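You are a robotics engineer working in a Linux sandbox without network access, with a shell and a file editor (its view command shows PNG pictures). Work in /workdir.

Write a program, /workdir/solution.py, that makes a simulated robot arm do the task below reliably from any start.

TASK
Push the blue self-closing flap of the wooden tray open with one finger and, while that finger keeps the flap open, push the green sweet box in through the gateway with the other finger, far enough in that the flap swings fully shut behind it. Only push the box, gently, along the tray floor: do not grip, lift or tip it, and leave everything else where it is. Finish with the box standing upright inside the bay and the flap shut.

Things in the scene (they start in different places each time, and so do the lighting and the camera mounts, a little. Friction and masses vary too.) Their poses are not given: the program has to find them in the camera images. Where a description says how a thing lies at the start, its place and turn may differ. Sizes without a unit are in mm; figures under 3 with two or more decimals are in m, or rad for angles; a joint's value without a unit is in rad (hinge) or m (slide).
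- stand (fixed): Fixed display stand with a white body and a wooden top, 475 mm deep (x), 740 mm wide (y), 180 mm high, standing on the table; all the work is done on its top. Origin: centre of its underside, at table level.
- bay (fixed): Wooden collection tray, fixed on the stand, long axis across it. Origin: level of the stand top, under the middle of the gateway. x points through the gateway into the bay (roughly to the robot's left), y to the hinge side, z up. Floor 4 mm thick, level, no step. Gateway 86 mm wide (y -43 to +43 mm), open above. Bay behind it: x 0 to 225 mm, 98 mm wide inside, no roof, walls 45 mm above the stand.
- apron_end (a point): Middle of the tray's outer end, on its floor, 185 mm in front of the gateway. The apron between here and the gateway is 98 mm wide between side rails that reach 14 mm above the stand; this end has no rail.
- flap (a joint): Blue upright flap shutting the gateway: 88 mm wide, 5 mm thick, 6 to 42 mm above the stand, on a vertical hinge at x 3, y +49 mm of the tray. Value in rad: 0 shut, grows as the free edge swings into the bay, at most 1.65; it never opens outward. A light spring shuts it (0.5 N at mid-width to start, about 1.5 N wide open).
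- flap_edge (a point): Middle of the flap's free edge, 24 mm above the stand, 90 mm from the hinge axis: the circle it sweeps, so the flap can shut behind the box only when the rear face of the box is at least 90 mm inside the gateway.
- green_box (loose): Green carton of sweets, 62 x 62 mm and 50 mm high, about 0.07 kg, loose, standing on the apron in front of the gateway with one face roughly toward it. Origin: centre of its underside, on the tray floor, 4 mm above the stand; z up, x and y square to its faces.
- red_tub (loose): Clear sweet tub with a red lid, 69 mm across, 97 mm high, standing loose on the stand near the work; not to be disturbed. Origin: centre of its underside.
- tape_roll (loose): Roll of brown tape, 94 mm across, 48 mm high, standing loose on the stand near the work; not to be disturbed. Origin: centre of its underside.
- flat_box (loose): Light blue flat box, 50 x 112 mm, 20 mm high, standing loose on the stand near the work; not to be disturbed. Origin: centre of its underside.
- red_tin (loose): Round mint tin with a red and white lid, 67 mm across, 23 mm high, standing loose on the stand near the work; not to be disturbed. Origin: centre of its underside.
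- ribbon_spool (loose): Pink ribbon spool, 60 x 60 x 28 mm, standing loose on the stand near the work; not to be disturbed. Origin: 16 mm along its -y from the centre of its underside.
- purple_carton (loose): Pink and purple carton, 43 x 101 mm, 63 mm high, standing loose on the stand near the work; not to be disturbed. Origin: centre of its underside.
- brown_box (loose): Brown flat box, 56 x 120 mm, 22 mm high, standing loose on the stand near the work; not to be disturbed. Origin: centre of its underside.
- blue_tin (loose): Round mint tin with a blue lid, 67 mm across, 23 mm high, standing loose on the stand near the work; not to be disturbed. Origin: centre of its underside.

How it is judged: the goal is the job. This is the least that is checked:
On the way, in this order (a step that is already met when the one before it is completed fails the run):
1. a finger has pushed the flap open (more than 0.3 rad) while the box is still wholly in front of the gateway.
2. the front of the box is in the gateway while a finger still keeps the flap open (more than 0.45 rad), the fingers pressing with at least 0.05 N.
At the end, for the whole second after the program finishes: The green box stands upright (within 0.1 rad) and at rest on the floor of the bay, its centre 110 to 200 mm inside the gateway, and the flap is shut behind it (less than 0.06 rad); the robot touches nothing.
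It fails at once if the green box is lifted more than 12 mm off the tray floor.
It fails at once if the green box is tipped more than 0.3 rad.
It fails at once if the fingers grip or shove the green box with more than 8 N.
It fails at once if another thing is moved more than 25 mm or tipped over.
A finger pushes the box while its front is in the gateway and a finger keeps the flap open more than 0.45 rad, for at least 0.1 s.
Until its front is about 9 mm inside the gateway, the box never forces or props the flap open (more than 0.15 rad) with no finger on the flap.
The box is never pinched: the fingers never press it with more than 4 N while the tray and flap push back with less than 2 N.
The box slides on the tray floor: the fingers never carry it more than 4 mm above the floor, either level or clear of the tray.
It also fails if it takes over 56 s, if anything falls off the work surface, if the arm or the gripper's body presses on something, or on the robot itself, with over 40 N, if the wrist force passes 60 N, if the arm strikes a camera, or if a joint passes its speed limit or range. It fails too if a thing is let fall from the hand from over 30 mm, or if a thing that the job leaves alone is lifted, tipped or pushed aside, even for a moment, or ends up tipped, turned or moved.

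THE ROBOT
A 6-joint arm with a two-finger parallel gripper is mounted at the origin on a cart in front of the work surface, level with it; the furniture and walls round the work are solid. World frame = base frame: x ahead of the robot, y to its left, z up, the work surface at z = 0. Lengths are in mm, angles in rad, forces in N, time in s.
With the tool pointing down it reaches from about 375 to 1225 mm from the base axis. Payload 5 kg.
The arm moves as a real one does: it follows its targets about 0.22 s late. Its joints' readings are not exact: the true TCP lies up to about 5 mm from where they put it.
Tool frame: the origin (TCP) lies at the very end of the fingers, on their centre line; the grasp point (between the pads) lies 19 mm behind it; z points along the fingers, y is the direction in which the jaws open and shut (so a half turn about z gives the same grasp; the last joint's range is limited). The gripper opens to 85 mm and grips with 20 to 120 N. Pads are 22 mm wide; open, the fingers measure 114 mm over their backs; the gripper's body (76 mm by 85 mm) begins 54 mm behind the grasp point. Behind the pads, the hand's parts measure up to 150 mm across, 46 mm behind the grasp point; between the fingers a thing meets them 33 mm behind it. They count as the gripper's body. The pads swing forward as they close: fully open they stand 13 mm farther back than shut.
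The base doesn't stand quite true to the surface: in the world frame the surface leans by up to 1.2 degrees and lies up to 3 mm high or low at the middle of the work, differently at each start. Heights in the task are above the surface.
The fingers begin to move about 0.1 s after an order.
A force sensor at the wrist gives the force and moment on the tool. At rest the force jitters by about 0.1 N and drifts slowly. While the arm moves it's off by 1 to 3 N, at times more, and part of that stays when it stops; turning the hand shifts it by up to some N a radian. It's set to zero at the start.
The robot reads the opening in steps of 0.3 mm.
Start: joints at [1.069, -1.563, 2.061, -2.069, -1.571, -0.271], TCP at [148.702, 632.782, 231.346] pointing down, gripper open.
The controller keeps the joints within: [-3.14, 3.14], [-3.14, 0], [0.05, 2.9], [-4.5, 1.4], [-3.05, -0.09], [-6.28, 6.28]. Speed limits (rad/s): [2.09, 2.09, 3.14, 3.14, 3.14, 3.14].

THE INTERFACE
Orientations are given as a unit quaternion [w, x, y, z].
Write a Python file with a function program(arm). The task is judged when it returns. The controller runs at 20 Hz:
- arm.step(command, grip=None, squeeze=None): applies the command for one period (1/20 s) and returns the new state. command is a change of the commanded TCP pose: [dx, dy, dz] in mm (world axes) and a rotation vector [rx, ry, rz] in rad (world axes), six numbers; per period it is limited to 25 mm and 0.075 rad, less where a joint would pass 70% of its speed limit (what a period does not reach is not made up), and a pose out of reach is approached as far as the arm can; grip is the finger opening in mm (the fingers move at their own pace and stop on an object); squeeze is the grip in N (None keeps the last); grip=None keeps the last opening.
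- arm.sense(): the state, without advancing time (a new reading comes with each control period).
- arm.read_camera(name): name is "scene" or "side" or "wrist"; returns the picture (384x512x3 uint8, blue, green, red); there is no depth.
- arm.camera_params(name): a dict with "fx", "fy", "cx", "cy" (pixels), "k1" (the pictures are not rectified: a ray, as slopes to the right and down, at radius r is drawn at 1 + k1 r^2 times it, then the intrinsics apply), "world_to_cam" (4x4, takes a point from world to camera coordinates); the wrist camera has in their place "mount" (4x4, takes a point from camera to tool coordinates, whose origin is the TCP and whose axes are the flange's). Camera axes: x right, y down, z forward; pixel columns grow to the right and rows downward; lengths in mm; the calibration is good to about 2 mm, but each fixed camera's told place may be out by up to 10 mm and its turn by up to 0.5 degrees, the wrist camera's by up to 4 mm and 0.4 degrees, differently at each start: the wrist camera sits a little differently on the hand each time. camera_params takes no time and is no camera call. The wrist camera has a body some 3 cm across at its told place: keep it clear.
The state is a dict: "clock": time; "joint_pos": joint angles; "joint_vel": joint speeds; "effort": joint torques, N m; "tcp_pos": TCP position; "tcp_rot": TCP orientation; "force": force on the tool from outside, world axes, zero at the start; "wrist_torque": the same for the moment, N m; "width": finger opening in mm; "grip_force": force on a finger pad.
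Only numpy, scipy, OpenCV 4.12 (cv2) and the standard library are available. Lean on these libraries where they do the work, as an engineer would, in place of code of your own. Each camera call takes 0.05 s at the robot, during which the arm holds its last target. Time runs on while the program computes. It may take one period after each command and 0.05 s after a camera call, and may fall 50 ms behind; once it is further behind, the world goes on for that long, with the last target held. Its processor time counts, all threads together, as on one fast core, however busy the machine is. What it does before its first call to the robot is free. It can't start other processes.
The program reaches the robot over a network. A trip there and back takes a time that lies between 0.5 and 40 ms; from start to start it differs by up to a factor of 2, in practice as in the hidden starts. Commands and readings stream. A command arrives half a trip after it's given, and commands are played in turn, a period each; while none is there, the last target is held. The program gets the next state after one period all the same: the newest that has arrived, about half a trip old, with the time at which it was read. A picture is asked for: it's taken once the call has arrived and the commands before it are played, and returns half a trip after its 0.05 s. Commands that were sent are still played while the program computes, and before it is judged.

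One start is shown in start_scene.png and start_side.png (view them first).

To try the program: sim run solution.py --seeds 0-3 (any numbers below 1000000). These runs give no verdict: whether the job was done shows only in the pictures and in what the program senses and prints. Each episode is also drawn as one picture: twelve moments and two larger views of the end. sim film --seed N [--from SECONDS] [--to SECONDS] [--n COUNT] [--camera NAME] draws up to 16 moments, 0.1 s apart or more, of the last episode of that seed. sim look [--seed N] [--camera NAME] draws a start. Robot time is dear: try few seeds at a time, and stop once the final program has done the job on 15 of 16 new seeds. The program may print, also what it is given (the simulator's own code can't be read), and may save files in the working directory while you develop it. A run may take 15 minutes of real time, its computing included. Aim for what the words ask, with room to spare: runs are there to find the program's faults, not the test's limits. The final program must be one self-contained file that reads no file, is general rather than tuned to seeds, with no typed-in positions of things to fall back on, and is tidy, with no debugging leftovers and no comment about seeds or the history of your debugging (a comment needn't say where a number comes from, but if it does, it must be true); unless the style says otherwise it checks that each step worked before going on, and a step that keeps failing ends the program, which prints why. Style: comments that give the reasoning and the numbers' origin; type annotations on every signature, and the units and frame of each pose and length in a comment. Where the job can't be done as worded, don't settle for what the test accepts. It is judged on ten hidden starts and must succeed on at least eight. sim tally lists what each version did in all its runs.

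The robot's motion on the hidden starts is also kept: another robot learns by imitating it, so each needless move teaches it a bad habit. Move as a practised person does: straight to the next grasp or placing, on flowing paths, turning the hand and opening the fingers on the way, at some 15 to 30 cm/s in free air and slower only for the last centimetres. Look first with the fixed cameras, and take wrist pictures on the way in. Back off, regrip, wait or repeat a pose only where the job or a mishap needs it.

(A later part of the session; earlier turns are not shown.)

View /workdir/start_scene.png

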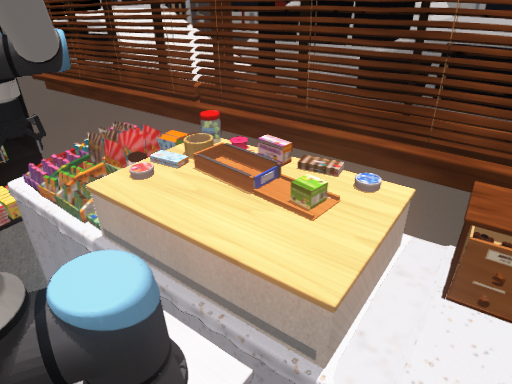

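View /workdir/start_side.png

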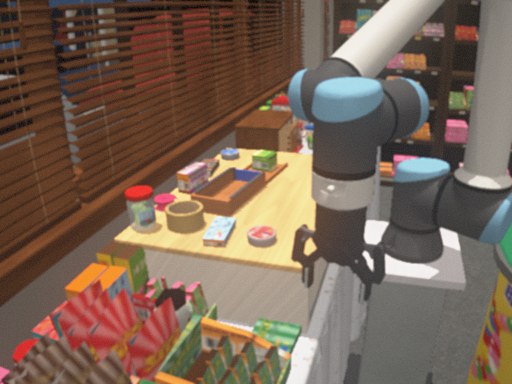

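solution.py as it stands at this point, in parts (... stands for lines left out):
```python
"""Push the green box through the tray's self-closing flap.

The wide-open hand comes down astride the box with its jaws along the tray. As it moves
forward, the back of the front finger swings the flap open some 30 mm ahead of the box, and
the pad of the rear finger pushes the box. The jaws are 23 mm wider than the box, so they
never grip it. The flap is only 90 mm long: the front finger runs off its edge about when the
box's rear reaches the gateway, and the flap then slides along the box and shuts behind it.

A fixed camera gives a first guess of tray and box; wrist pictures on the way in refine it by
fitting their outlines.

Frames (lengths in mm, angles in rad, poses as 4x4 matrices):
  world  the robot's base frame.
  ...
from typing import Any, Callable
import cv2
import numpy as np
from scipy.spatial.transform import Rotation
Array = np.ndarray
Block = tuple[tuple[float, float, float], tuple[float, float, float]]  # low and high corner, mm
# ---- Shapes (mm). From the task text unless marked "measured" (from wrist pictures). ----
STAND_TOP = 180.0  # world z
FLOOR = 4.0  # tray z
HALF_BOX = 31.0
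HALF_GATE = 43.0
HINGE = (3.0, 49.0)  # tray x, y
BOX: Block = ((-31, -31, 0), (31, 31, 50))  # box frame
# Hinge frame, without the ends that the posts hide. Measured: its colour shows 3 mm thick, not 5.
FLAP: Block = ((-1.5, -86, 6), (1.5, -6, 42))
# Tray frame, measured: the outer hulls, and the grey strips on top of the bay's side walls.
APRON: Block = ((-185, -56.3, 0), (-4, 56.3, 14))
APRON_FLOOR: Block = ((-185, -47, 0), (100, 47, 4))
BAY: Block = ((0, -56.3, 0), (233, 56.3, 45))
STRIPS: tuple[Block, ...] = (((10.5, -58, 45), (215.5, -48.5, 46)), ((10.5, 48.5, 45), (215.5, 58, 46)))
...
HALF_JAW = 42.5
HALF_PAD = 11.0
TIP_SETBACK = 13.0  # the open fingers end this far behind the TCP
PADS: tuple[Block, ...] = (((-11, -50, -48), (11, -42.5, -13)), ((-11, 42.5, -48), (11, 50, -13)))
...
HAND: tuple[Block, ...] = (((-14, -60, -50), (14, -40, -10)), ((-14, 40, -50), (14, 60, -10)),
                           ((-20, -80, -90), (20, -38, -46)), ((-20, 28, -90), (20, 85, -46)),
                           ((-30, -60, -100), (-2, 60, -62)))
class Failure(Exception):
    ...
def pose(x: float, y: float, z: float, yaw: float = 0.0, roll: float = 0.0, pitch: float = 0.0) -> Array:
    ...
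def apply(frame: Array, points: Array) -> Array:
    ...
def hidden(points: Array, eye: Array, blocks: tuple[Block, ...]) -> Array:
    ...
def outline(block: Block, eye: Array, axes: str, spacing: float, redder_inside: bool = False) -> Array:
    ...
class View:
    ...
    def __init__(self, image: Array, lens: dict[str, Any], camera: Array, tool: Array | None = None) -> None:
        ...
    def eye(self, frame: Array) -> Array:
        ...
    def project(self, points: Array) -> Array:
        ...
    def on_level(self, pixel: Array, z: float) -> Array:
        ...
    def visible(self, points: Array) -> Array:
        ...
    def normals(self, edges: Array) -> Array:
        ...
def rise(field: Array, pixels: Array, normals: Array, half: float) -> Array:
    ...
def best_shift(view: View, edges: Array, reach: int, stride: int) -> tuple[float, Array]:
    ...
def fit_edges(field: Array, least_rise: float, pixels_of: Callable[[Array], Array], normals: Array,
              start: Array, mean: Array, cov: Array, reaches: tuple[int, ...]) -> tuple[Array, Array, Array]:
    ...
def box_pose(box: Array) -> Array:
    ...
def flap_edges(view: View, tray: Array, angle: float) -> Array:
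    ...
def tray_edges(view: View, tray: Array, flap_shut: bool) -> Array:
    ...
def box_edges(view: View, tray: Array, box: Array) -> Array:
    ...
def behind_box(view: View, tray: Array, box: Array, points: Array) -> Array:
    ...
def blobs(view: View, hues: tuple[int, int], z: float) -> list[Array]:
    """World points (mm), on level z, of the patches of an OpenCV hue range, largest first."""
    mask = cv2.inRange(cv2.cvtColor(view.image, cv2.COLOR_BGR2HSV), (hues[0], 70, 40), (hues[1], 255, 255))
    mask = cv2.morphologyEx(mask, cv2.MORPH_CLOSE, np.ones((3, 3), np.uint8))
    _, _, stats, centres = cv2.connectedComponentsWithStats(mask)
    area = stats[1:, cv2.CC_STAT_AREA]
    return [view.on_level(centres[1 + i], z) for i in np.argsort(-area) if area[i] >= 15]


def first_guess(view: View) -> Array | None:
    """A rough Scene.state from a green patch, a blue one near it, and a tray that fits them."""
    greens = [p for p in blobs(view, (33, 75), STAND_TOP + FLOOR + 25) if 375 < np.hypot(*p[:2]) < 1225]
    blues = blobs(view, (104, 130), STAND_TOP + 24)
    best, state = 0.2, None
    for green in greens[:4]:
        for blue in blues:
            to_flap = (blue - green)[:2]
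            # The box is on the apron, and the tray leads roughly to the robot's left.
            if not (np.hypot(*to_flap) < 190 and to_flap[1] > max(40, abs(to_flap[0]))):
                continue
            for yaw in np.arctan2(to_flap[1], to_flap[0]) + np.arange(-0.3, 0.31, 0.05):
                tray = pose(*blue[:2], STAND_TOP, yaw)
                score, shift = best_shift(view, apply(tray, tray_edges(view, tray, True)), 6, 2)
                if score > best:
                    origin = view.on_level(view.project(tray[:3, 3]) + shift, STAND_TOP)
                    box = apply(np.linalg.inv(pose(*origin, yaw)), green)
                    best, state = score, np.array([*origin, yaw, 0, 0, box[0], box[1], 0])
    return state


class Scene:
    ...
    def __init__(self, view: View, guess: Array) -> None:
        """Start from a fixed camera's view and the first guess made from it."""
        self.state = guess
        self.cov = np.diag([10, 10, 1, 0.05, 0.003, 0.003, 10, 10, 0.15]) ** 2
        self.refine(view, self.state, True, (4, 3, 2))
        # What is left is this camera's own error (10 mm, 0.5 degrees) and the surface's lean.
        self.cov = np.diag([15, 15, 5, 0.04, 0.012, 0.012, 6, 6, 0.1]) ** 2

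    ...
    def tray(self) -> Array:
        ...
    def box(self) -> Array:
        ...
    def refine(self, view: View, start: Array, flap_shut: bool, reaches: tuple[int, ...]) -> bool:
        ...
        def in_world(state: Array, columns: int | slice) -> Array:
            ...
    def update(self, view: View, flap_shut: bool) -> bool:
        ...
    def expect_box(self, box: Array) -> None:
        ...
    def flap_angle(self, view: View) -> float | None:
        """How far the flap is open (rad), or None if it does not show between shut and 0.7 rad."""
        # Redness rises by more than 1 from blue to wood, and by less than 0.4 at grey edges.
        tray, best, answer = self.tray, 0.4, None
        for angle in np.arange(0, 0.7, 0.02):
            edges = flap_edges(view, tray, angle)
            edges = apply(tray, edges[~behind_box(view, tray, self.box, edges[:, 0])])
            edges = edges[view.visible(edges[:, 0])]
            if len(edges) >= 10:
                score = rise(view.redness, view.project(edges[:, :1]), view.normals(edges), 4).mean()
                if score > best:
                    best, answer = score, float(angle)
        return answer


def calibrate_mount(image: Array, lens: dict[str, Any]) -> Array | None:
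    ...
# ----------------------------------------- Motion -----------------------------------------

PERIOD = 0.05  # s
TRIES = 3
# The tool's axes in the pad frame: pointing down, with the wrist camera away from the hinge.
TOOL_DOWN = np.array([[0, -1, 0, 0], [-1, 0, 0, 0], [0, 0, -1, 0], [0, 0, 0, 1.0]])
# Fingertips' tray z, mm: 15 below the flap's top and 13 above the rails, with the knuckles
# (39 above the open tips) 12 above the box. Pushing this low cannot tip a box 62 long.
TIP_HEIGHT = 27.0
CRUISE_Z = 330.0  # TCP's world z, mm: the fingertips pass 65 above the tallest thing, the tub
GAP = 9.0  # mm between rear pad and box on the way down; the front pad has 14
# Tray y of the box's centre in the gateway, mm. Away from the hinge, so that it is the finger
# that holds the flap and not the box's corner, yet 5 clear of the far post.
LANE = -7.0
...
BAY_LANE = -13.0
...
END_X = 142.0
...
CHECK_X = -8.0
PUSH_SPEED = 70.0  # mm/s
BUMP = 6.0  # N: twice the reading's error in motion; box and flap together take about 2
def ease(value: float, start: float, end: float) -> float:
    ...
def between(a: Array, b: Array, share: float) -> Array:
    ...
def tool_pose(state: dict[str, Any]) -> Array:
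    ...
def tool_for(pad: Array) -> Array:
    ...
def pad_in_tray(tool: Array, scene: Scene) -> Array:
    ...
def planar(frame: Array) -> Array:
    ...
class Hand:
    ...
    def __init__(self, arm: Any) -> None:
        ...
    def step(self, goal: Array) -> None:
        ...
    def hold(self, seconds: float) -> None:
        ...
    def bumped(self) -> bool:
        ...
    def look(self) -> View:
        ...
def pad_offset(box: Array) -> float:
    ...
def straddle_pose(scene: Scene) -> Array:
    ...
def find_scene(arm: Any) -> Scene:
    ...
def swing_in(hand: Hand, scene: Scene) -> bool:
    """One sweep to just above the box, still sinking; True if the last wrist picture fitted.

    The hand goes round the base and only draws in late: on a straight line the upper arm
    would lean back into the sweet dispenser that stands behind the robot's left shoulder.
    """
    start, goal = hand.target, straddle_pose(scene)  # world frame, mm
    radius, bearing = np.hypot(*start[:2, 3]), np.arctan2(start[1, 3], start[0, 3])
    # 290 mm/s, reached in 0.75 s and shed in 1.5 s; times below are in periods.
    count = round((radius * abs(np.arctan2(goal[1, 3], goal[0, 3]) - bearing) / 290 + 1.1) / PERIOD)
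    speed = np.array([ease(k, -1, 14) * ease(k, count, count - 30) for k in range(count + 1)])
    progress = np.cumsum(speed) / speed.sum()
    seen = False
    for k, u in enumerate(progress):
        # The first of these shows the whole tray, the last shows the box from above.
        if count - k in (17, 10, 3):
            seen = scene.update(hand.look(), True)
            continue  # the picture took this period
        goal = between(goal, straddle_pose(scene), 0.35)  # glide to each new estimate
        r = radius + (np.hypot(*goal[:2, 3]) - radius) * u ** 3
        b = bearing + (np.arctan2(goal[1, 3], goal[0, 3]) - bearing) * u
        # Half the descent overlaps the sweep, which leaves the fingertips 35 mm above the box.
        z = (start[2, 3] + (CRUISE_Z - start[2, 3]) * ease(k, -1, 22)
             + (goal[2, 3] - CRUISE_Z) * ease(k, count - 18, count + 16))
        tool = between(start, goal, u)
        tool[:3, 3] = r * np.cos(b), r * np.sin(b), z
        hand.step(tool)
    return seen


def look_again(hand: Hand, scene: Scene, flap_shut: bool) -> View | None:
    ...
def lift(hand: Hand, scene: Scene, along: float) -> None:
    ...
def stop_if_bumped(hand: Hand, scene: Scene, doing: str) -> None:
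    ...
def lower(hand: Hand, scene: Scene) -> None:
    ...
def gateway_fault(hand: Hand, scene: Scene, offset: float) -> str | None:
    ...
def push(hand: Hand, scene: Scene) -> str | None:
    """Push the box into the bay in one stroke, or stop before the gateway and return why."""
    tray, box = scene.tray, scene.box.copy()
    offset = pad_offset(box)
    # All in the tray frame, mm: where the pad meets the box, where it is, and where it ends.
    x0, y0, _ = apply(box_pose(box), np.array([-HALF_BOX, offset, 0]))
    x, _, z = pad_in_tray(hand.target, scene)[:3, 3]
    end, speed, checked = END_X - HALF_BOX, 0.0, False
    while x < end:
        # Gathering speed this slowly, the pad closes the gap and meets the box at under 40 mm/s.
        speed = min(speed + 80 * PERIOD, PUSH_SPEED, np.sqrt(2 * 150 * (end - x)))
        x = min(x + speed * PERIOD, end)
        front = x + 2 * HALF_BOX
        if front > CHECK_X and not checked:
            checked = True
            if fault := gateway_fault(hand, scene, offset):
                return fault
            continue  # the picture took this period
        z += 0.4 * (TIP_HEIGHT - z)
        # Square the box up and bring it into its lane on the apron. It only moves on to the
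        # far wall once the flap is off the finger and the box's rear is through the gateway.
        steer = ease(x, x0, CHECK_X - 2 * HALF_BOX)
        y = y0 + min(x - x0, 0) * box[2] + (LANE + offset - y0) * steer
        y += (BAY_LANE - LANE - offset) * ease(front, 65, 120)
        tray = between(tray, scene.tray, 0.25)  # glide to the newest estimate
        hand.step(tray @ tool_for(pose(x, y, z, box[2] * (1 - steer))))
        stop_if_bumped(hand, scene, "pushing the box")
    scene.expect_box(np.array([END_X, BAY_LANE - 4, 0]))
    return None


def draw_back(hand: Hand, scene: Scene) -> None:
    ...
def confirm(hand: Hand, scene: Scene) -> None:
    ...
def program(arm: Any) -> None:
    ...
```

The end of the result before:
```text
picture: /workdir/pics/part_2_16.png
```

```bash
cd /workdir; python3 - <<'E'
s=open('solution.py').read()
def rep(a,b):
    global s
    assert a in s,a
    s=s.replace(a,b)
rep("12 above the box. Pushing this low cannot tip a box 62 long.","12 above the box. Pushed this low, it slides rather than tips.")
rep("that stands behind the robot's left shoulder","that stands just behind the robot")
rep("Measured: its colour shows 3 mm thick, not 5.","Measured: it shows thinner than its 5 mm.")
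rep("# Redness rises by more than 1 from blue to wood, and by less than 0.4 at grey edges.","# Redness rises far more from blue to wood than the 0.4 or so it does from grey to wood.")
rep("the front finger runs off its edge about when the\nbox's rear reaches the gateway, and the flap then slides along the box and shuts behind it.","the front finger runs off its edge shortly before\nthe box's rear is through the gateway; the flap then slides along the box and shuts behind it.")
rep("far wall once the flap is off the finger and the box's rear is through the gateway.","far wall once the flap is off the finger and the box's rear is leaving the gateway.")
rep('''        self.cov = np.diag([10, 10, 1,''','''        # One far, slanting view tells little of height and lean, so those are held.
        self.cov = np.diag([10, 10, 1,''')
rep('''    """World points (mm), on level z, of the patches of an OpenCV hue range, largest first."""''','''    """World points (mm), on world level z, of the patches of an OpenCV hue range, largest first."""''')
rep('''    greens = [p for p in blobs(''','''    # Levels are those of the box's and the flap's middles; the box is within the arm's reach.
    greens = [p for p in blobs(''')
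open('solution.py','w').write(s)
E
cat solution.py; awk 'length>120' solution.py
```

```bash
cd /workdir; sim run solution.py --seeds 1000-1007
```

```text
"""Push the green box through the tray's self-closing flap.

The wide-open hand comes down astride the box with its jaws along the tray. As it moves
forward, the back of the front finger swings the flap open some 30 mm ahead of the box, and
the pad of the rear finger pushes the box. The jaws are 23 mm wider than the box, so they
never grip it. The flap is only 90 mm long: the front finger runs off its edge shortly before
the box's rear is through the gateway; the flap then slides along the box and shuts behind it.

A fixed camera gives a first guess of tray and box; wrist pictures on the way in refine it by
fitting their outlines.

Frames (lengths in mm, angles in rad, poses as 4x4 matrices):
  world  the robot's base frame.
  tray   on the stand top under the gateway's middle; x into the bay, y to the hinge, z up.
  box    the middle of the box's underside; x toward the gateway, z up.
  tool   the TCP; z along the fingers, y along the jaws.
  pad    the middle of the lower edge of the rear finger's pad; x the way it pushes, z up.
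"""
from typing import Any, Callable

import cv2
import numpy as np
from scipy.spatial.transform import Rotation

Array = np.ndarray
Block = tuple[tuple[float, float, float], tuple[float, float, float]]  # low and high corner, mm

# ---- Shapes (mm). From the task text unless marked "measured" (from wrist pictures). ----
STAND_TOP = 180.0  # world z
FLOOR = 4.0  # tray z
HALF_BOX = 31.0
HALF_GATE = 43.0
HINGE = (3.0, 49.0)  # tray x, y
BOX: Block = ((-31, -31, 0), (31, 31, 50))  # box frame
# Hinge frame, without the ends that the posts hide. Measured: it shows thinner than its 5 mm.
FLAP: Block = ((-1.5, -86, 6), (1.5, -6, 42))
# Tray frame, measured: the outer hulls, and the grey strips on top of the bay's side walls.
APRON: Block = ((-185, -56.3, 0), (-4, 56.3, 14))
APRON_FLOOR: Block = ((-185, -47, 0), (100, 47, 4))
BAY: Block = ((0, -56.3, 0), (233, 56.3, 45))
STRIPS: tuple[Block, ...] = (((10.5, -58, 45), (215.5, -48.5, 46)), ((10.5, 48.5, 45), (215.5, 58, 46)))
# Tool frame, hand fully open. The pads' thickness and length are measured.
HALF_JAW = 42.5
HALF_PAD = 11.0
TIP_SETBACK = 13.0  # the open fingers end this far behind the TCP
PADS: tuple[Block, ...] = (((-11, -50, -48), (11, -42.5, -13)), ((-11, 42.5, -48), (11, 50, -13)))
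# Tool frame, measured and generous: what the hand hides from the wrist camera.
HAND: tuple[Block, ...] = (((-14, -60, -50), (14, -40, -10)), ((-14, 40, -50), (14, 60, -10)),
                           ((-20, -80, -90), (20, -38, -46)), ((-20, 28, -90), (20, 85, -46)),
                           ((-30, -60, -100), (-2, 60, -62)))


class Failure(Exception):
    """A step did not work; the message says why."""


# ---------------------------------------- Geometry ----------------------------------------

def pose(x: float, y: float, z: float, yaw: float = 0.0, roll: float = 0.0, pitch: float = 0.0) -> Array:
    """4x4 pose in its parent frame: place in mm, yaw about z, then a small lean, in rad."""
    c, s = np.cos(yaw), np.sin(yaw)
    out = np.array([[c, -s, 0, x], [s, c, 0, y], [0, 0, 1, z], [0, 0, 0, 1.0]])
    if roll or pitch:
        out[:3, :3] = out[:3, :3] @ cv2.Rodrigues(np.array([roll, pitch, 0.0]))[0]
    return out


def apply(frame: Array, points: Array) -> Array:
    """Points (mm) taken from a frame to its parent."""
    return points @ frame[:3, :3].T + frame[:3, 3]


def hidden(points: Array, eye: Array, blocks: tuple[Block, ...]) -> Array:
    """Which points a block hides from the eye (slab test); all in the blocks' frame, mm."""
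    sight = points - eye + 1e-9
    out = np.zeros(len(points), bool)
    for low, high in blocks:
        a, b = (low - eye) / sight, (high - eye) / sight
        enter, leave = np.minimum(a, b).max(1), np.maximum(a, b).min(1)
        out |= (enter < leave) & (enter < 0.99) & (leave > 0)
    return out


def outline(block: Block, eye: Array, axes: str, spacing: float, redder_inside: bool = False) -> Array:
    """Samples of a block's silhouette edges along the given axes, as seen from the eye.

    Returns N x 3 x 3 in the block's frame, mm: each sample, a point just along its edge,
    and a point just to the edge's redder side.
    """
    corner = np.array(block, float)
    facing = np.array([eye < corner[0], eye > corner[1]])
    rows = [np.zeros((0, 3, 3))]
    for k in map("xyz".index, axes):
        i, j = (k + 1) % 3, (k + 2) % 3
        for a, b in ((0, 0), (0, 1), (1, 0), (1, 1)):
            if facing[a, i] == facing[b, j]:
                continue
            along = np.arange(corner[0, k] + 2, corner[1, k] - 1.9, spacing)
            p = np.zeros((len(along), 3))
            p[:, k], p[:, i], p[:, j] = along, corner[a, i], corner[b, j]
            outward = (p - corner.mean(0)) * 0.01
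            outward[:, k] = 0
            rows.append(np.stack([p, p + np.eye(3)[k], p - outward if redder_inside else p + outward], 1))
    return np.concatenate(rows)


# ----------------------------------------- Vision -----------------------------------------

class View:
    """One picture, with the lens it was taken through and where it was taken from."""

    def __init__(self, image: Array, lens: dict[str, Any], camera: Array, tool: Array | None = None) -> None:
        """camera and, for a wrist picture, tool are poses in the world (mm)."""
        self.image, self.lens, self.camera, self.tool = image, lens, camera, tool
        # log(red / green) is the same in light and shade, so the arm's hard shadows vanish.
        # It ranks the tray above the stand, and the stand above grey, blue and green things.
        smooth = cv2.GaussianBlur(self.image.astype(np.float32), (0, 0), 0.8) + 4
        self.redness = cv2.log(smooth[..., 2] / smooth[..., 1])
        self.from_world = np.linalg.inv(self.camera)

    def eye(self, frame: Array) -> Array:
        """The camera's place (mm) in a frame whose world pose is given."""
        return (self.camera[:3, 3] - frame[:3, 3]) @ frame[:3, :3]

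    def project(self, points: Array) -> Array:
        """Pixels of world points (mm)."""
        p, lens = apply(self.from_world, points), self.lens
        slope = p[..., :2] / np.maximum(p[..., 2:], 1.0)
        slope *= 1 + lens["k1"] * (slope ** 2).sum(-1, keepdims=True)
        return slope * (lens["fx"], lens["fy"]) + (lens["cx"], lens["cy"])

    def on_level(self, pixel: Array, z: float) -> Array:
        """World point (mm) where a pixel's ray meets the level z."""
        lens = self.lens
        matrix = np.array([[lens["fx"], 0, lens["cx"]], [0, lens["fy"], lens["cy"]], [0, 0, 1]])
        slope = cv2.undistortPoints(pixel.reshape(1, 1, 2), matrix, np.array([lens["k1"], 0, 0, 0]))
        ray = self.camera[:3, :3] @ np.append(slope, 1.0)
        return self.camera[:3, 3] + ray * (z - self.camera[2, 3]) / ray[2]

    def visible(self, points: Array) -> Array:
        """Which world points (mm) are in the picture and not behind the hand."""
        pixels = self.project(points)
        out = ((pixels > 6) & (pixels < np.array(self.image.shape[1::-1]) - 7)).all(1)
        if self.tool is not None:
            out &= ~hidden(apply(np.linalg.inv(self.tool), points), self.eye(self.tool), HAND)
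        return out

    def normals(self, edges: Array) -> Array:
        """Unit picture directions across world edge samples, toward the redder side."""
        at, along, side = self.project(edges).transpose(1, 0, 2)
        across = (along - at)[:, ::-1] * (1, -1)
        across *= np.sign((across * (side - at)).sum(1, keepdims=True))
        return across / (np.linalg.norm(across, axis=1, keepdims=True) + 1e-9)


def rise(field: Array, pixels: Array, normals: Array, half: float) -> Array:
    """How much a field rises from `half` pixels before each pixel to as far beyond it (N x M)."""
    ahead, behind = (cv2.remap(field, (pixels + d * normals[:, None]).astype(np.float32), None,
                               cv2.INTER_LINEAR, borderMode=cv2.BORDER_REPLICATE) for d in (half, -half))
    return ahead - behind


def best_shift(view: View, edges: Array, reach: int, stride: int) -> tuple[float, Array]:
    """Score (-1 to 1) and pixel shift that best lay world edge samples on the picture's edges."""
    if len(edges) == 0:
        return -1.0, np.zeros(2)
    steps = np.arange(-reach, reach + 1, stride)
    shifts = np.stack(np.meshgrid(steps, steps), -1).reshape(-1, 2)
    pixels = view.project(edges[:, 0])[:, None] + shifts
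    # Capped, so that a few loud edges on printed packs cannot outvote the tray's quiet ones.
    score = np.clip(rise(view.redness, pixels, view.normals(edges), max(stride, 1.5)) / 0.2, -1, 1).mean(0)
    return float(score.max()), shifts[score.argmax()]


def fit_edges(field: Array, least_rise: float, pixels_of: Callable[[Array], Array], normals: Array,
              start: Array, mean: Array, cov: Array, reaches: tuple[int, ...]) -> tuple[Array, Array, Array]:
    """Iterated Kalman update of parameters, from the picture edges near their predicted pixels.

    Returns the parameters, their covariance, and which samples ended up on an edge.
    """
    value, prior = start.copy(), np.linalg.inv(cov)
    at = pixels_of(value)
    jac = np.stack([((pixels_of(value + d) - at) * normals).sum(1) / 1e-3
                    for d in np.eye(len(value)) * 1e-3], 1)
    for reach in reaches:
        offsets = np.arange(-reach, reach + 0.1, 0.5)
        profile = rise(field, pixels_of(value)[:, None] + offsets[:, None] * normals[:, None], normals, 1.0)
        peak = profile.max(1)
        crest = np.maximum(profile - 0.7 * peak[:, None], 0) + 1e-9
        crest *= np.abs(offsets - offsets[profile.argmax(1)][:, None]) < 2
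        error = crest @ offsets / crest.sum(1)
        found = peak > least_rise
        step = np.zeros(len(value))
        for _ in range(3):
            # Cauchy weights; 1.5 pixels a sample, as neighbouring samples share their errors.
            weight = found / (1 + ((error - jac @ step) / (reach / 3)) ** 2) / 1.5 ** 2
            info = jac.T @ (jac * weight[:, None]) + prior
            step = np.linalg.solve(info, jac.T @ (weight * error) + prior @ (mean - value))
        value += step
    return value, np.linalg.inv(info), found & (np.abs(error - jac @ step) < 1.5)


def box_pose(box: Array) -> Array:
    """The box's pose in the tray frame from its x, y (mm) and yaw (rad) there."""
    return pose(box[0], box[1], FLOOR, box[2])


def flap_edges(view: View, tray: Array, angle: float) -> Array:
    """The flap's long silhouette edges (tray frame, mm) when it is open by angle (rad)."""
    hinge = pose(*HINGE, 0, angle)
    return apply(hinge, outline(FLAP, view.eye(tray @ hinge), "y", 3))


def tray_edges(view: View, tray: Array, flap_shut: bool) -> Array:
    """The tray's edge samples (tray frame, mm) that show in the view, the box aside."""
    eye = view.eye(tray)
    bay = outline(BAY, eye, "xy", 7, True)
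    # The bay's gateway end meets the apron's own wood, and its long top edges are the strips'.
    bay = bay[(bay[:, 0, 0] > 1) & ((bay[:, 0, 2] < 1) | (bay[:, 0, 0] > BAY[1][0] - 1))]
    end = outline(APRON_FLOOR, eye, "y", 4, True)
    parts = [bay, end[end[:, 0, 0] < 0], outline(APRON, eye, "x", 7, True)]
    parts += [outline(strip, eye, "x", 8) for strip in STRIPS]
    parts += [outline(strip, eye, "y", 1.5) for strip in STRIPS]
    if flap_shut:
        parts.append(flap_edges(view, tray, 0.0))
    edges = np.concatenate(parts)
    return edges[view.visible(apply(tray, edges[:, 0]))]


def box_edges(view: View, tray: Array, box: Array) -> Array:
    """The box's silhouette samples (box frame, mm) that the hand and the walls leave in view."""
    edges = outline(BOX, view.eye(tray @ box_pose(box)), "xyz", 3)
    in_tray = apply(box_pose(box), edges[:, 0])
    walls = tuple(((0, low[1], 0), high) for low, high in STRIPS)
    return edges[view.visible(apply(tray, in_tray)) & ~hidden(in_tray, view.eye(tray), walls)]


def behind_box(view: View, tray: Array, box: Array, points: Array) -> Array:
    """Which points (tray frame, mm) the box hides, taking it 4 mm larger all round."""
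    frame = box_pose(box)
    return hidden(apply(np.linalg.inv(frame), points), view.eye(tray @ frame), (((-35, -35, -4), (35, 35, 54)),))


def blobs(view: View, hues: tuple[int, int], z: float) -> list[Array]:
    """World points (mm), on world level z, of the patches of an OpenCV hue range, largest first."""
    mask = cv2.inRange(cv2.cvtColor(view.image, cv2.COLOR_BGR2HSV), (hues[0], 70, 40), (hues[1], 255, 255))
    mask = cv2.morphologyEx(mask, cv2.MORPH_CLOSE, np.ones((3, 3), np.uint8))
    _, _, stats, centres = cv2.connectedComponentsWithStats(mask)
    area = stats[1:, cv2.CC_STAT_AREA]
    return [view.on_level(centres[1 + i], z) for i in np.argsort(-area) if area[i] >= 15]


def first_guess(view: View) -> Array | None:
    """A rough Scene.state from a green patch, a blue one near it, and a tray that fits them."""
    # Levels are those of the box's and the flap's middles; the box is within the arm's reach.
    greens = [p for p in blobs(view, (33, 75), STAND_TOP + FLOOR + 25) if 375 < np.hypot(*p[:2]) < 1225]
    blues = blobs(view, (104, 130), STAND_TOP + 24)
    best, state = 0.2, None
    for green in greens[:4]:
        for blue in blues:
            to_flap = (blue - green)[:2]
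            # The box is on the apron, and the tray leads roughly to the robot's left.
            if not (np.hypot(*to_flap) < 190 and to_flap[1] > max(40, abs(to_flap[0]))):
                continue
            for yaw in np.arctan2(to_flap[1], to_flap[0]) + np.arange(-0.3, 0.31, 0.05):
                tray = pose(*blue[:2], STAND_TOP, yaw)
                score, shift = best_shift(view, apply(tray, tray_edges(view, tray, True)), 6, 2)
                if score > best:
                    origin = view.on_level(view.project(tray[:3, 3]) + shift, STAND_TOP)
                    box = apply(np.linalg.inv(pose(*origin, yaw)), green)
                    best, state = score, np.array([*origin, yaw, 0, 0, box[0], box[1], 0])
    return state


class Scene:
    """The running estimate of where the tray and the box are.

    state: the tray's x, y, z (mm), yaw, roll, pitch (rad) in the world as the arm's readings
    have it, then the box's x, y (mm) and yaw (rad) in the tray frame. cov: its covariance.
    """

    def __init__(self, view: View, guess: Array) -> None:
        """Start from a fixed camera's view and the first guess made from it."""
        self.state = guess
        # One far, slanting view tells little of height and lean, so those are held.
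        self.cov = np.diag([10, 10, 1, 0.05, 0.003, 0.003, 10, 10, 0.15]) ** 2
        self.refine(view, self.state, True, (4, 3, 2))
        # What is left is this camera's own error (10 mm, 0.5 degrees) and the surface's lean.
        self.cov = np.diag([15, 15, 5, 0.04, 0.012, 0.012, 6, 6, 0.1]) ** 2

    @property
    def tray(self) -> Array:
        """The tray's pose in the world."""
< truncated lines 294-374 >
...ose(*shift) @ lens["mount"] if on_edge.mean() > 0.8 and np.linalg.norm(shift) < 7 else None


# ----------------------------------------- Motion -----------------------------------------

PERIOD = 0.05  # s
TRIES = 3
# The tool's axes in the pad frame: pointing down, with the wrist camera away from the hinge.
TOOL_DOWN = np.array([[0, -1, 0, 0], [-1, 0, 0, 0], [0, 0, -1, 0], [0, 0, 0, 1.0]])
# Fingertips' tray z, mm: 15 below the flap's top and 13 above the rails, with the knuckles
# (39 above the open tips) 12 above the box. Pushed this low, it slides rather than tips.
TIP_HEIGHT = 27.0
CRUISE_Z = 330.0  # TCP's world z, mm: the fingertips pass 65 above the tallest thing, the tub
GAP = 9.0  # mm between rear pad and box on the way down; the front pad has 14
# Tray y of the box's centre in the gateway, mm. Away from the hinge, so that it is the finger
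# that holds the flap and not the box's corner, yet 5 clear of the far post.
LANE = -7.0
# The pad's tray y in the bay, mm: once off the finger, the flap slides the box to the far
# wall (centre at -18), and the pad has to stay behind that centre.
BAY_LANE = -13.0
# Tray x of the box's centre at the end, mm: its rear is 21 past the flap's sweep, and the
# front finger 21 short of the end wall.
END_X = 142.0
# Tray x of the box's commanded front when it is checked, mm: the last place to stop short of
# the gateway. The arm's lag has the true front some 15 behind, with the flap just opening.
CHECK_X = -8.0
PUSH_SPEED = 70.0  # mm/s
BUMP = 6.0  # N: twice the reading's error in motion; box and flap together take about 2


def ease(value: float, start: float, end: float) -> float:
    """Smooth step from 0 at start to 1 at end."""
    u = min(max((value - start) / (end - start), 0.0), 1.0)
    return u * u * (3 - 2 * u)


def between(a: Array, b: Array, share: float) -> Array:
    """The pose a share of the way from a to b (same frame, mm)."""
    out = pose(*(a[:3, 3] + share * (b[:3, 3] - a[:3, 3])))
    turn = Rotation.from_matrix(b[:3, :3] @ a[:3, :3].T).as_rotvec()
    out[:3, :3] = Rotation.from_rotvec(share * turn).as_matrix() @ a[:3, :3]
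    return out


def tool_pose(state: dict[str, Any]) -> Array:
    """The tool's pose (world frame, mm) in a state of the arm."""
    out = pose(*state["tcp_pos"])
    out[:3, :3] = Rotation.from_quat(np.roll(state["tcp_rot"], -1)).as_matrix()
    return out


def tool_for(pad: Array) -> Array:
    """The tool's pose for a pose of the pad (same frame, mm)."""
    return pad @ pose(HALF_JAW, 0, -TIP_SETBACK) @ TOOL_DOWN


def pad_in_tray(tool: Array, scene: Scene) -> Array:
    """The pad's pose (tray frame, mm) for a pose of the tool (world frame, mm)."""
    return np.linalg.inv(scene.tray) @ tool @ np.linalg.inv(tool_for(np.eye(4)))


def planar(frame: Array) -> Array:
    """A pose's x, y (mm) and yaw (rad) in its parent frame."""
    return np.array([frame[0, 3], frame[1, 3], np.arctan2(frame[1, 0], frame[0, 0])])


class Hand:
    """The arm, its commanded tool pose (world frame, mm) and its wrist camera."""

    def __init__(self, arm: Any) -> None:
        self.arm = arm
        self.target = tool_pose(arm.sense())
        self.sinking = 0.0  # commanded speed downward, mm/s
        self.forces: list[Array] = []  # world axes, N
        self.lens = arm.camera_params("wrist")
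        self.mount: Array | None = None  # the camera's corrected pose in the tool frame, mm

    def step(self, goal: Array) -> None:
        """Command one period toward a tool pose (world frame, mm), the fingers wide open."""
        shift = goal[:3, 3] - self.target[:3, 3]
        turn = Rotation.from_matrix(goal[:3, :3] @ self.target[:3, :3].T).as_rotvec()
        # Stay inside the controller's limits, which would drop part of the command unseen.
        share = 1 / max(1.0, np.linalg.norm(shift) / 22, np.linalg.norm(turn) / 0.05)
        self.forces.append(self.arm.step(np.concatenate([shift, turn]) * share, 2 * HALF_JAW)["force"])
        self.target = between(self.target, goal, share)
        self.sinking = -shift[2] * share / PERIOD

    def hold(self, seconds: float) -> None:
        """Keep the target, so that the arm catches up with it."""
        for _ in range(round(seconds / PERIOD)):
            self.step(self.target)

    def bumped(self) -> bool:
        """Whether the force has jumped; judged against the last second, as the reading drifts."""
        jump = np.mean(self.forces[-3:], 0) - np.median(self.forces[-25:-5], 0)
        return bool(np.linalg.norm(jump) > BUMP)

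    def look(self) -> View:
        """A wrist picture, which may be taken on the move."""
        before = self.arm.sense()
        image = self.arm.read_camera("wrist")
        after = self.arm.sense()
        # The picture is one camera call (a period) older than the reading that comes with it.
        span = max(after["clock"] - before["clock"], PERIOD)
        tool = between(tool_pose(after), tool_pose(before), PERIOD / span)
        if self.mount is None:
            self.mount = calibrate_mount(image, self.lens)
        return View(image, self.lens, tool @ (self.lens["mount"] if self.mount is None else self.mount), tool)


def pad_offset(box: Array) -> float:
    """How far toward the hinge from the box's centre line to put the pad (box frame, mm).

    box is x, y (mm) and yaw (rad) in the tray frame. More offset opens the flap wider ahead of
    the box, but the box only follows the pad while the push it needs lies within the pad's
    width. That place comes from quasi-static sliding along the steering path of push(), with
    the box's weight on its corners (44 mm out), where it is hardest to turn.
    """
    _, y, yaw = box
    u = np.linspace(0, 1, 11)
    done, rate = u * u * (3 - 2 * u), 6 * u * (1 - u) / (CHECK_X - box[0] - HALF_BOX)
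    sideways = (LANE - y + HALF_BOX * yaw) * rate - yaw * (1 - done)
    needed = (44 ** 2 + HALF_BOX ** 2) * yaw * rate - HALF_BOX * sideways
    return float(np.clip(needed.min() + HALF_PAD - 4, 0, None))  # 4 mm of pad to spare


def straddle_pose(scene: Scene) -> Array:
    """The tool's pose (world frame, mm) with a finger on each side of the box, touching nothing."""
    pad = box_pose(scene.box) @ pose(-HALF_BOX - GAP, pad_offset(scene.box), TIP_HEIGHT - FLOOR)
    return scene.tray @ tool_for(pad)


def find_scene(arm: Any) -> Scene:
    """The first estimate, from the fixed camera that faces both the flap and the box."""
    lens = arm.camera_params("scene")
    for _ in range(TRIES):
        view = View(arm.read_camera("scene"), lens, np.linalg.inv(lens["world_to_cam"]))
        if (state := first_guess(view)) is not None:
            return Scene(view, state)
    raise Failure("the scene camera shows no green box in front of a blue flap")


def swing_in(hand: Hand, scene: Scene) -> bool:
    """One sweep to just above the box, still sinking; True if the last wrist picture fitted.

    The hand goes round the base and only draws in late: on a straight line the upper arm
    would lean back into the sweet dispenser that stands just behind the robot.
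    """
    start, goal = hand.target, straddle_pose(scene)  # world frame, mm
    radius, bearing = np.hypot(*start[:2, 3]), np.arctan2(start[1, 3], start[0, 3])
    # 290 mm/s, reached in 0.75 s and shed in 1.5 s; times below are in periods.
    count = round((radius * abs(np.arctan2(goal[1, 3], goal[0, 3]) - bearing) / 290 + 1.1) / PERIOD)
    speed = np.array([ease(k, -1, 14) * ease(k, count, count - 30) for k in range(count + 1)])
    progress = np.cumsum(speed) / speed.sum()
    seen = False
    for k, u in enumerate(progress):
        # The first of these shows the whole tray, the last shows the box from above.
        if count - k in (17, 10, 3):
            seen = scene.update(hand.look(), True)
            continue  # the picture took this period
        goal = between(goal, straddle_pose(scene), 0.35)  # glide to each new estimate
        r = radius + (np.hypot(*goal[:2, 3]) - radius) * u ** 3
        b = bearing + (np.arctan2(goal[1, 3], goal[0, 3]) - bearing) * u
        # Half the descent overlaps the sweep, which leaves the fingertips 35 mm above the box.
        z = (start[2, 3] + (CRUISE_Z - start[2, 3]) * ease(k, -1, 22)
             + (goal[2, 3] - CRUISE_Z) * ease(k, count - 18, count + 16))
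        tool = between(start, goal, u)
        tool[:3, 3] = r * np.cos(b), r * np.sin(b), z
        hand.step(tool)
    return seen


def look_again(hand: Hand, scene: Scene, flap_shut: bool) -> View | None:
    """Stand still until a wrist picture fits, and return it; None if none does."""
    for _ in range(TRIES):
        hand.hold(0.2)
        view = hand.look()
        if scene.update(view, flap_shut):
            return view
    return None


def lift(hand: Hand, scene: Scene, along: float) -> None:
    """Rise 100 mm, first moving `along` mm in tray x so that no pad drags on the box."""
    start = hand.target
    for k in range(1, 19):
        # The drift toward the gateway, above the box, brings the flap into the camera's view.
        shift = (along * ease(k, 0, 5) - 25 * ease(k, 8, 18), 0, 100 * ease(k, 1, 18))  # tray axes
        hand.step(pose(*(scene.tray[:3, :3] @ shift)) @ start)


def stop_if_bumped(hand: Hand, scene: Scene, doing: str) -> None:
    """Let go and end the job if the hand has run into something."""
    if hand.bumped():
        hand.step(tool_pose(hand.arm.sense()))  # take back the lead the command has on the arm
        lift(hand, scene, -5)
        raise Failure(f"the hand met something while {doing}")


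def lower(hand: Hand, scene: Scene) -> None:
    """Sink astride the box, leaving the last 5 mm to blend into the push."""
    if scene.box[0] + HALF_BOX > -30:
        raise Failure("there is no room for a finger between the box and the flap")
    goal, speed = straddle_pose(scene), max(hand.sinking, 0.0)  # world frame, mm; mm/s
    while (height := hand.target[2, 3] - goal[2, 3]) > 5:
        speed = min(speed + 400 * PERIOD, 130, np.sqrt(2 * 130 * height))
        tool = between(hand.target, goal, 0.4)
        tool[2, 3] = hand.target[2, 3] - speed * PERIOD
        hand.step(tool)
        stop_if_bumped(hand, scene, "coming down round the box")


def gateway_fault(hand: Hand, scene: Scene, offset: float) -> str | None:
    """Why the box should not go on into the gateway, or None; offset as from pad_offset (mm)."""
    view = hand.look()
    scene.expect_box(planar(pad_in_tray(view.tool, scene) @ pose(HALF_BOX, -offset, 0)))
    if not scene.update(view, False):
        view = look_again(hand, scene, False)
        if view is None:
            return "the box is not in front of the rear finger"
    # Where its front corners will pass if it keeps its present place on the pad (tray y, mm).
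    on_pad = np.linalg.inv(pad_in_tray(view.tool, scene)) @ box_pose(scene.box)
    corners = apply(on_pad, np.array([[HALF_BOX, -HALF_BOX, 0], [HALF_BOX, HALF_BOX, 0]]))[:, 1] + LANE + offset
    if np.abs(corners).max() > HALF_GATE - 1:
        return "the box is not lined up with the gateway"
    angle = scene.flap_angle(view)
    if angle is not None and angle < 0.06:
        return "the front finger is not opening the flap"
    return None


def push(hand: Hand, scene: Scene) -> str | None:
    """Push the box into the bay in one stroke, or stop before the gateway and return why."""
    tray, box = scene.tray, scene.box.copy()
    offset = pad_offset(box)
    # All in the tray frame, mm: where the pad meets the box, where it is, and where it ends.
    x0, y0, _ = apply(box_pose(box), np.array([-HALF_BOX, offset, 0]))
    x, _, z = pad_in_tray(hand.target, scene)[:3, 3]
    end, speed, checked = END_X - HALF_BOX, 0.0, False
    while x < end:
        # Gathering speed this slowly, the pad closes the gap and meets the box at under 40 mm/s.
        speed = min(speed + 80 * PERIOD, PUSH_SPEED, np.sqrt(2 * 150 * (end - x)))
        x = min(x + speed * PERIOD, end)
        front = x + 2 * HALF_BOX
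        if front > CHECK_X and not checked:
            checked = True
            if fault := gateway_fault(hand, scene, offset):
                return fault
            continue  # the picture took this period
        z += 0.4 * (TIP_HEIGHT - z)
        # Square the box up and bring it into its lane on the apron. It only moves on to the
        # far wall once the flap is off the finger and the box's rear is leaving the gateway.
        steer = ease(x, x0, CHECK_X - 2 * HALF_BOX)
        y = y0 + min(x - x0, 0) * box[2] + (LANE + offset - y0) * steer
        y += (BAY_LANE - LANE - offset) * ease(front, 65, 120)
        tray = between(tray, scene.tray, 0.25)  # glide to the newest estimate
        hand.step(tray @ tool_for(pose(x, y, z, box[2] * (1 - steer))))
        stop_if_bumped(hand, scene, "pushing the box")
    scene.expect_box(np.array([END_X, BAY_LANE - 4, 0]))
    return None


def draw_back(hand: Hand, scene: Scene) -> None:
    """Slide the box back along the apron with the front finger, and rise for a new start."""
    start, distance = hand.target, 80.0  # mm: 23 of play between the jaws, 57 for the box
    for k in range(1, 41):
        hand.step(pose(*(scene.tray[:3, 0] * -distance * ease(k, 0, 40))) @ start)
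        stop_if_bumped(hand, scene, "drawing the box back")
    pad_x = pad_in_tray(hand.target, scene)[0, 3]
    scene.expect_box(np.array([pad_x + 2 * HALF_JAW - HALF_BOX, scene.box[1], 0]))
    lift(hand, scene, 8)


def confirm(hand: Hand, scene: Scene) -> None:
    """See from above that the box stands in the bay and the flap has shut."""
    for _ in range(TRIES):
        view = look_again(hand, scene, False)
        if view is None:
            raise Failure("the box is not to be seen standing in the bay")
        if not 110 < scene.box[0] < 200:
            raise Failure(f"the box stopped with its centre {scene.box[0]:.0f} mm inside the gateway")
        angle = scene.flap_angle(view)
        if angle is not None and angle < 0.06:
            return
    raise Failure("the flap has not shut behind the box")


def program(arm: Any) -> None:
    """Do the job, and print how it ended."""
    try:
        scene, hand = find_scene(arm), Hand(arm)
        seen = swing_in(hand, scene)
        for _ in range(TRIES):
            if not seen and look_again(hand, scene, True) is None:
                raise Failure("the wrist camera cannot make out the tray and the box")
            lower(hand, scene)
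            fault = push(hand, scene)
            if fault is None:
                break
            print(f"Drawing the box back: {fault}.")
            draw_back(hand, scene)
            seen = False
        else:
            raise Failure(f"after {TRIES} tries, {fault}")
        lift(hand, scene, -8)
        confirm(hand, scene)
        print(f"Done: the box's centre is {scene.box[0]:.0f} mm inside the gateway and the flap is shut.")
    except Failure as why:
        print(f"Stopped: {why}.")
```

```text
seed 1000: ran (12.56 s)
  peaks (forces smoothed over 0.04 s; joint_speed as a share of its limit): {'wrist_N': 1.55, 'joint_speed': 0.22}
  printed:
    Done: the box's centre is 143 mm inside the gateway and the flap is shut.
seed 1001: ran (12.97 s)
  peaks (forces smoothed over 0.04 s; joint_speed as a share of its limit): {'wrist_N': 1.63, 'joint_speed': 0.23}
  printed:
    Done: the box's centre is 142 mm inside the gateway and the flap is shut.
seed 1002: ran (12.62 s)
  peaks (forces smoothed over 0.04 s; joint_speed as a share of its limit): {'wrist_N': 1.62, 'joint_speed': 0.23}
  printed:
    Done: the box's centre is 143 mm inside the gateway and the flap is shut.
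seed 1003: ran (12.02 s)
  peaks (forces smoothed over 0.04 s; joint_speed as a share of its limit): {'wrist_N': 1.63, 'joint_speed': 0.23}
  printed:
    Done: the box's centre is 142 mm inside the gateway and the flap is shut.
seed 1004: ran (12.02 s)
  peaks (forces smoothed over 0.04 s; joint_speed as a share of its limit): {'wrist_N': 1.72, 'joint_speed': 0.24}
  printed:
    Done: the box's centre is 142 mm inside the gateway and the flap is shut.
seed 1005: ran (12.32 s)
  peaks (forces smoothed over 0.04 s; joint_speed as a share of its limit): {'wrist_N': 1.58, 'joint_speed': 0.23}
  printed:
    Done: the box's centre is 144 mm inside the gateway and the flap is shut.
seed 1006: ran (11.92 s)
  peaks (forces smoothed over 0.04 s; joint_speed as a share of its limit): {'wrist_N': 1.52, 'joint_speed': 0.23}
  printed:
    Done: the box's centre is 142 mm inside the gateway and the flap is shut.
seed 1007: ran (12.41 s)
  peaks (forces smoothed over 0.04 s; joint_speed as a share of its limit): {'wrist_N': 1.48, 'joint_speed': 0.23}
  printed:
    Done: the box's centre is 142 mm inside the gateway and the flap is shut.
seed 1000 drawn, picture: /workdir/pics/film_23_1000.png
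seed 1001 drawn, picture: /workdir/pics/film_23_1001.png
seed 1002 drawn, picture: /workdir/pics/film_23_1002.png
seed 1003 drawn, picture: /workdir/pics/film_23_1003.png
seed 1004 drawn, picture: /workdir/pics/film_23_1004.png
seed 1005 drawn, picture: /workdir/pics/film_23_1005.png
seed 1006 drawn, picture: /workdir/pics/film_23_1006.png
seed 1007 drawn, picture: /workdir/pics/film_23_1007.png
8 run
```

```bash
cd /workdir; sim run solution.py --seeds 1008-1015 | grep -v drawn; sim tally; python3 -c "
import cv2,numpy as np,glob
I=[cv2.resize(cv2.imread(glob.glob(f'pics/film_*_{s}.png')[0])[675:,:600],None,fx=.75,fy=.75,interpolation=cv2.INTER_AREA) for s in range(1000,1016)]
cv2.imwrite('pics/a.png',np.vstack([np.hstack(I[k:k+4]) for k in range(0,16,4)]))"
```

View /workdir/pics/a.png

```text
seed 1008: ran (11.62 s)
  peaks (forces smoothed over 0.04 s; joint_speed as a share of its limit): {'wrist_N': 1.57, 'joint_speed': 0.23}
  printed:
    Done: the box's centre is 143 mm inside the gateway and the flap is shut.
seed 1009: ran (11.37 s)
  peaks (forces smoothed over 0.04 s; joint_speed as a share of its limit): {'wrist_N': 1.86, 'joint_speed': 0.24}
  printed:
    Done: the box's centre is 141 mm inside the gateway and the flap is shut.
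seed 1010: ran (11.74 s)
  peaks (forces smoothed over 0.04 s; joint_speed as a share of its limit): {'wrist_N': 1.78, 'joint_speed': 0.23}
  printed:
    Done: the box's centre is 142 mm inside the gateway and the flap is shut.
seed 1011: ran (12.42 s)
  peaks (forces smoothed over 0.04 s; joint_speed as a share of its limit): {'wrist_N': 1.67, 'joint_speed': 0.24}
  printed:
    Done: the box's centre is 141 mm inside the gateway and the flap is shut.
seed 1012: ran (12.26 s)
  peaks (forces smoothed over 0.04 s; joint_speed as a share of its limit): {'wrist_N': 1.54, 'joint_speed': 0.23}
  printed:
    Done: the box's centre is 142 mm inside the gateway and the flap is shut.
seed 1013: ran (11.66 s)
  peaks (forces smoothed over 0.04 s; joint_speed as a share of its limit): {'wrist_N': 1.92, 'joint_speed': 0.23}
  printed:
    Done: the box's centre is 141 mm inside the gateway and the flap is shut.
seed 1014: ran (12.57 s)
  peaks (forces smoothed over 0.04 s; joint_speed as a share of its limit): {'wrist_N': 1.77, 'joint_speed': 0.23}
  printed:
    Done: the box's centre is 143 mm inside the gateway and the flap is shut.
seed 1015: ran (12.72 s)
  peaks (forces smoothed over 0.04 s; joint_speed as a share of its limit): {'wrist_N': 1.58, 'joint_speed': 0.24}
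  printed:
    Done: the box's centre is 141 mm inside the gateway and the flap is shut.
8 run
version 1, probe.py: 1 runs, on seeds 0; peak wrist force 0 N, highest fall 0 mm, largest shift of a thing to be left alone 0 mm
version 2, probe.py: 3 runs, on seeds 0-2; peak wrist force 2 N, highest fall 0 mm, largest shift of a thing to be left alone 0 mm
version 3, probe2.py: 1 runs, on seeds 0; peak wrist force 1 N, highest fall 0 mm, largest shift of a thing to be left alone 0 mm
version 4, probe.py: 1 runs, on seeds 0; peak wrist force 1 N, highest fall 0 mm, largest shift of a thing to be left alone 0 mm
version 5, dev.py: 1 runs, on seeds 0; peak wrist force 2 N, highest fall 0 mm, largest shift of a thing to be left alone 0 mm
version 6, dev.py: 3 runs, on seeds 1-3; peak wrist force 2 N, highest fall 0 mm, largest shift of a thing to be left alone 0 mm
version 7, dev.py: 4 runs, on seeds 10,16,18,22; peak wrist force 2 N, highest fall 0 mm, largest shift of a thing to be left alone 0 mm
version 8, dev2.py: 1 runs, on seeds 6; peak wrist force 2 N, highest fall 0 mm, largest shift of a thing to be left alone 0 mm
version 9, solution.py as it stands: 16 runs, on seeds 1000-1015; peak wrist force 2 N, highest fall 0 mm, largest shift of a thing to be left alone 0 mm
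```

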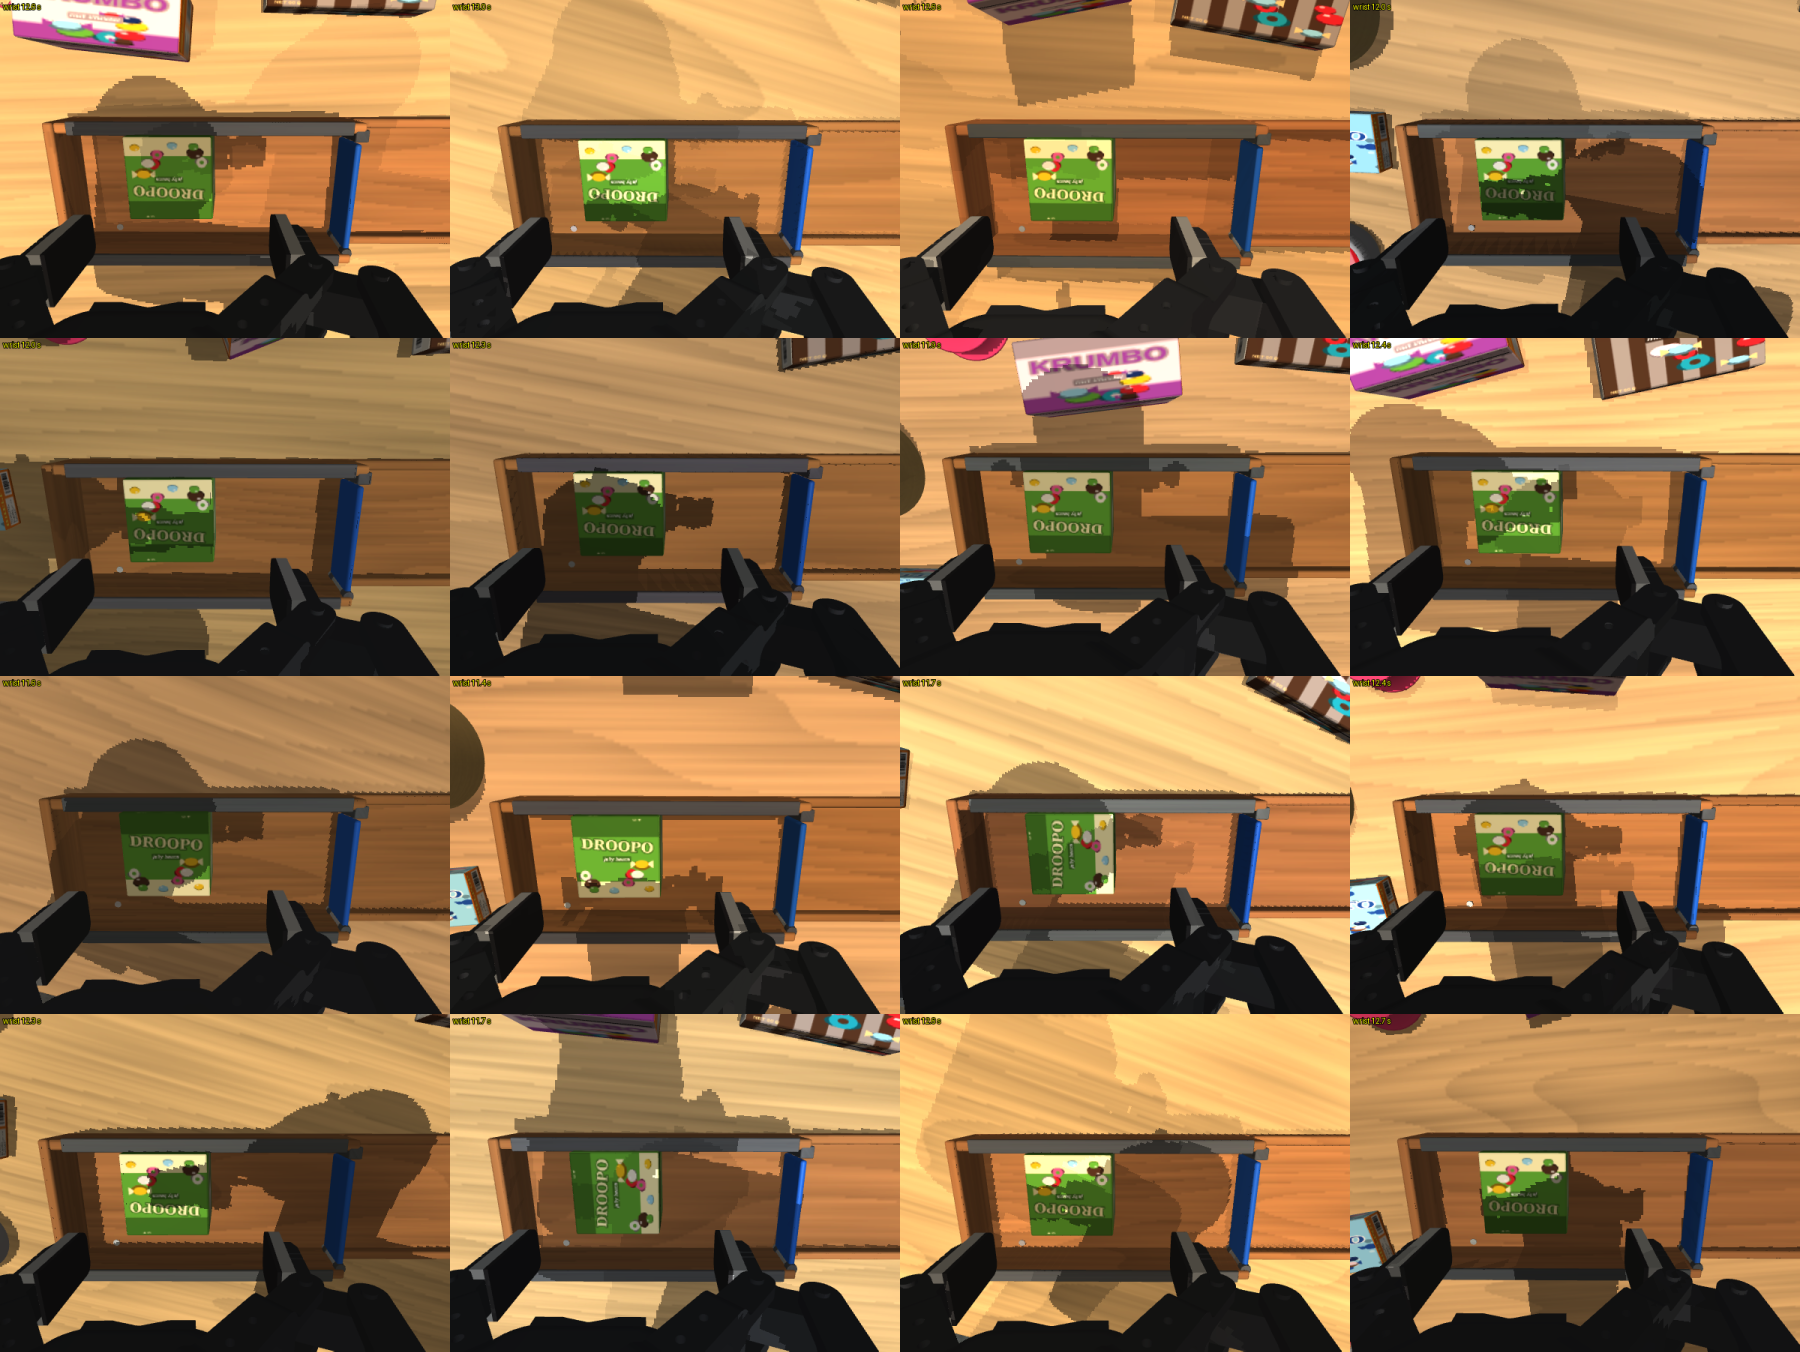

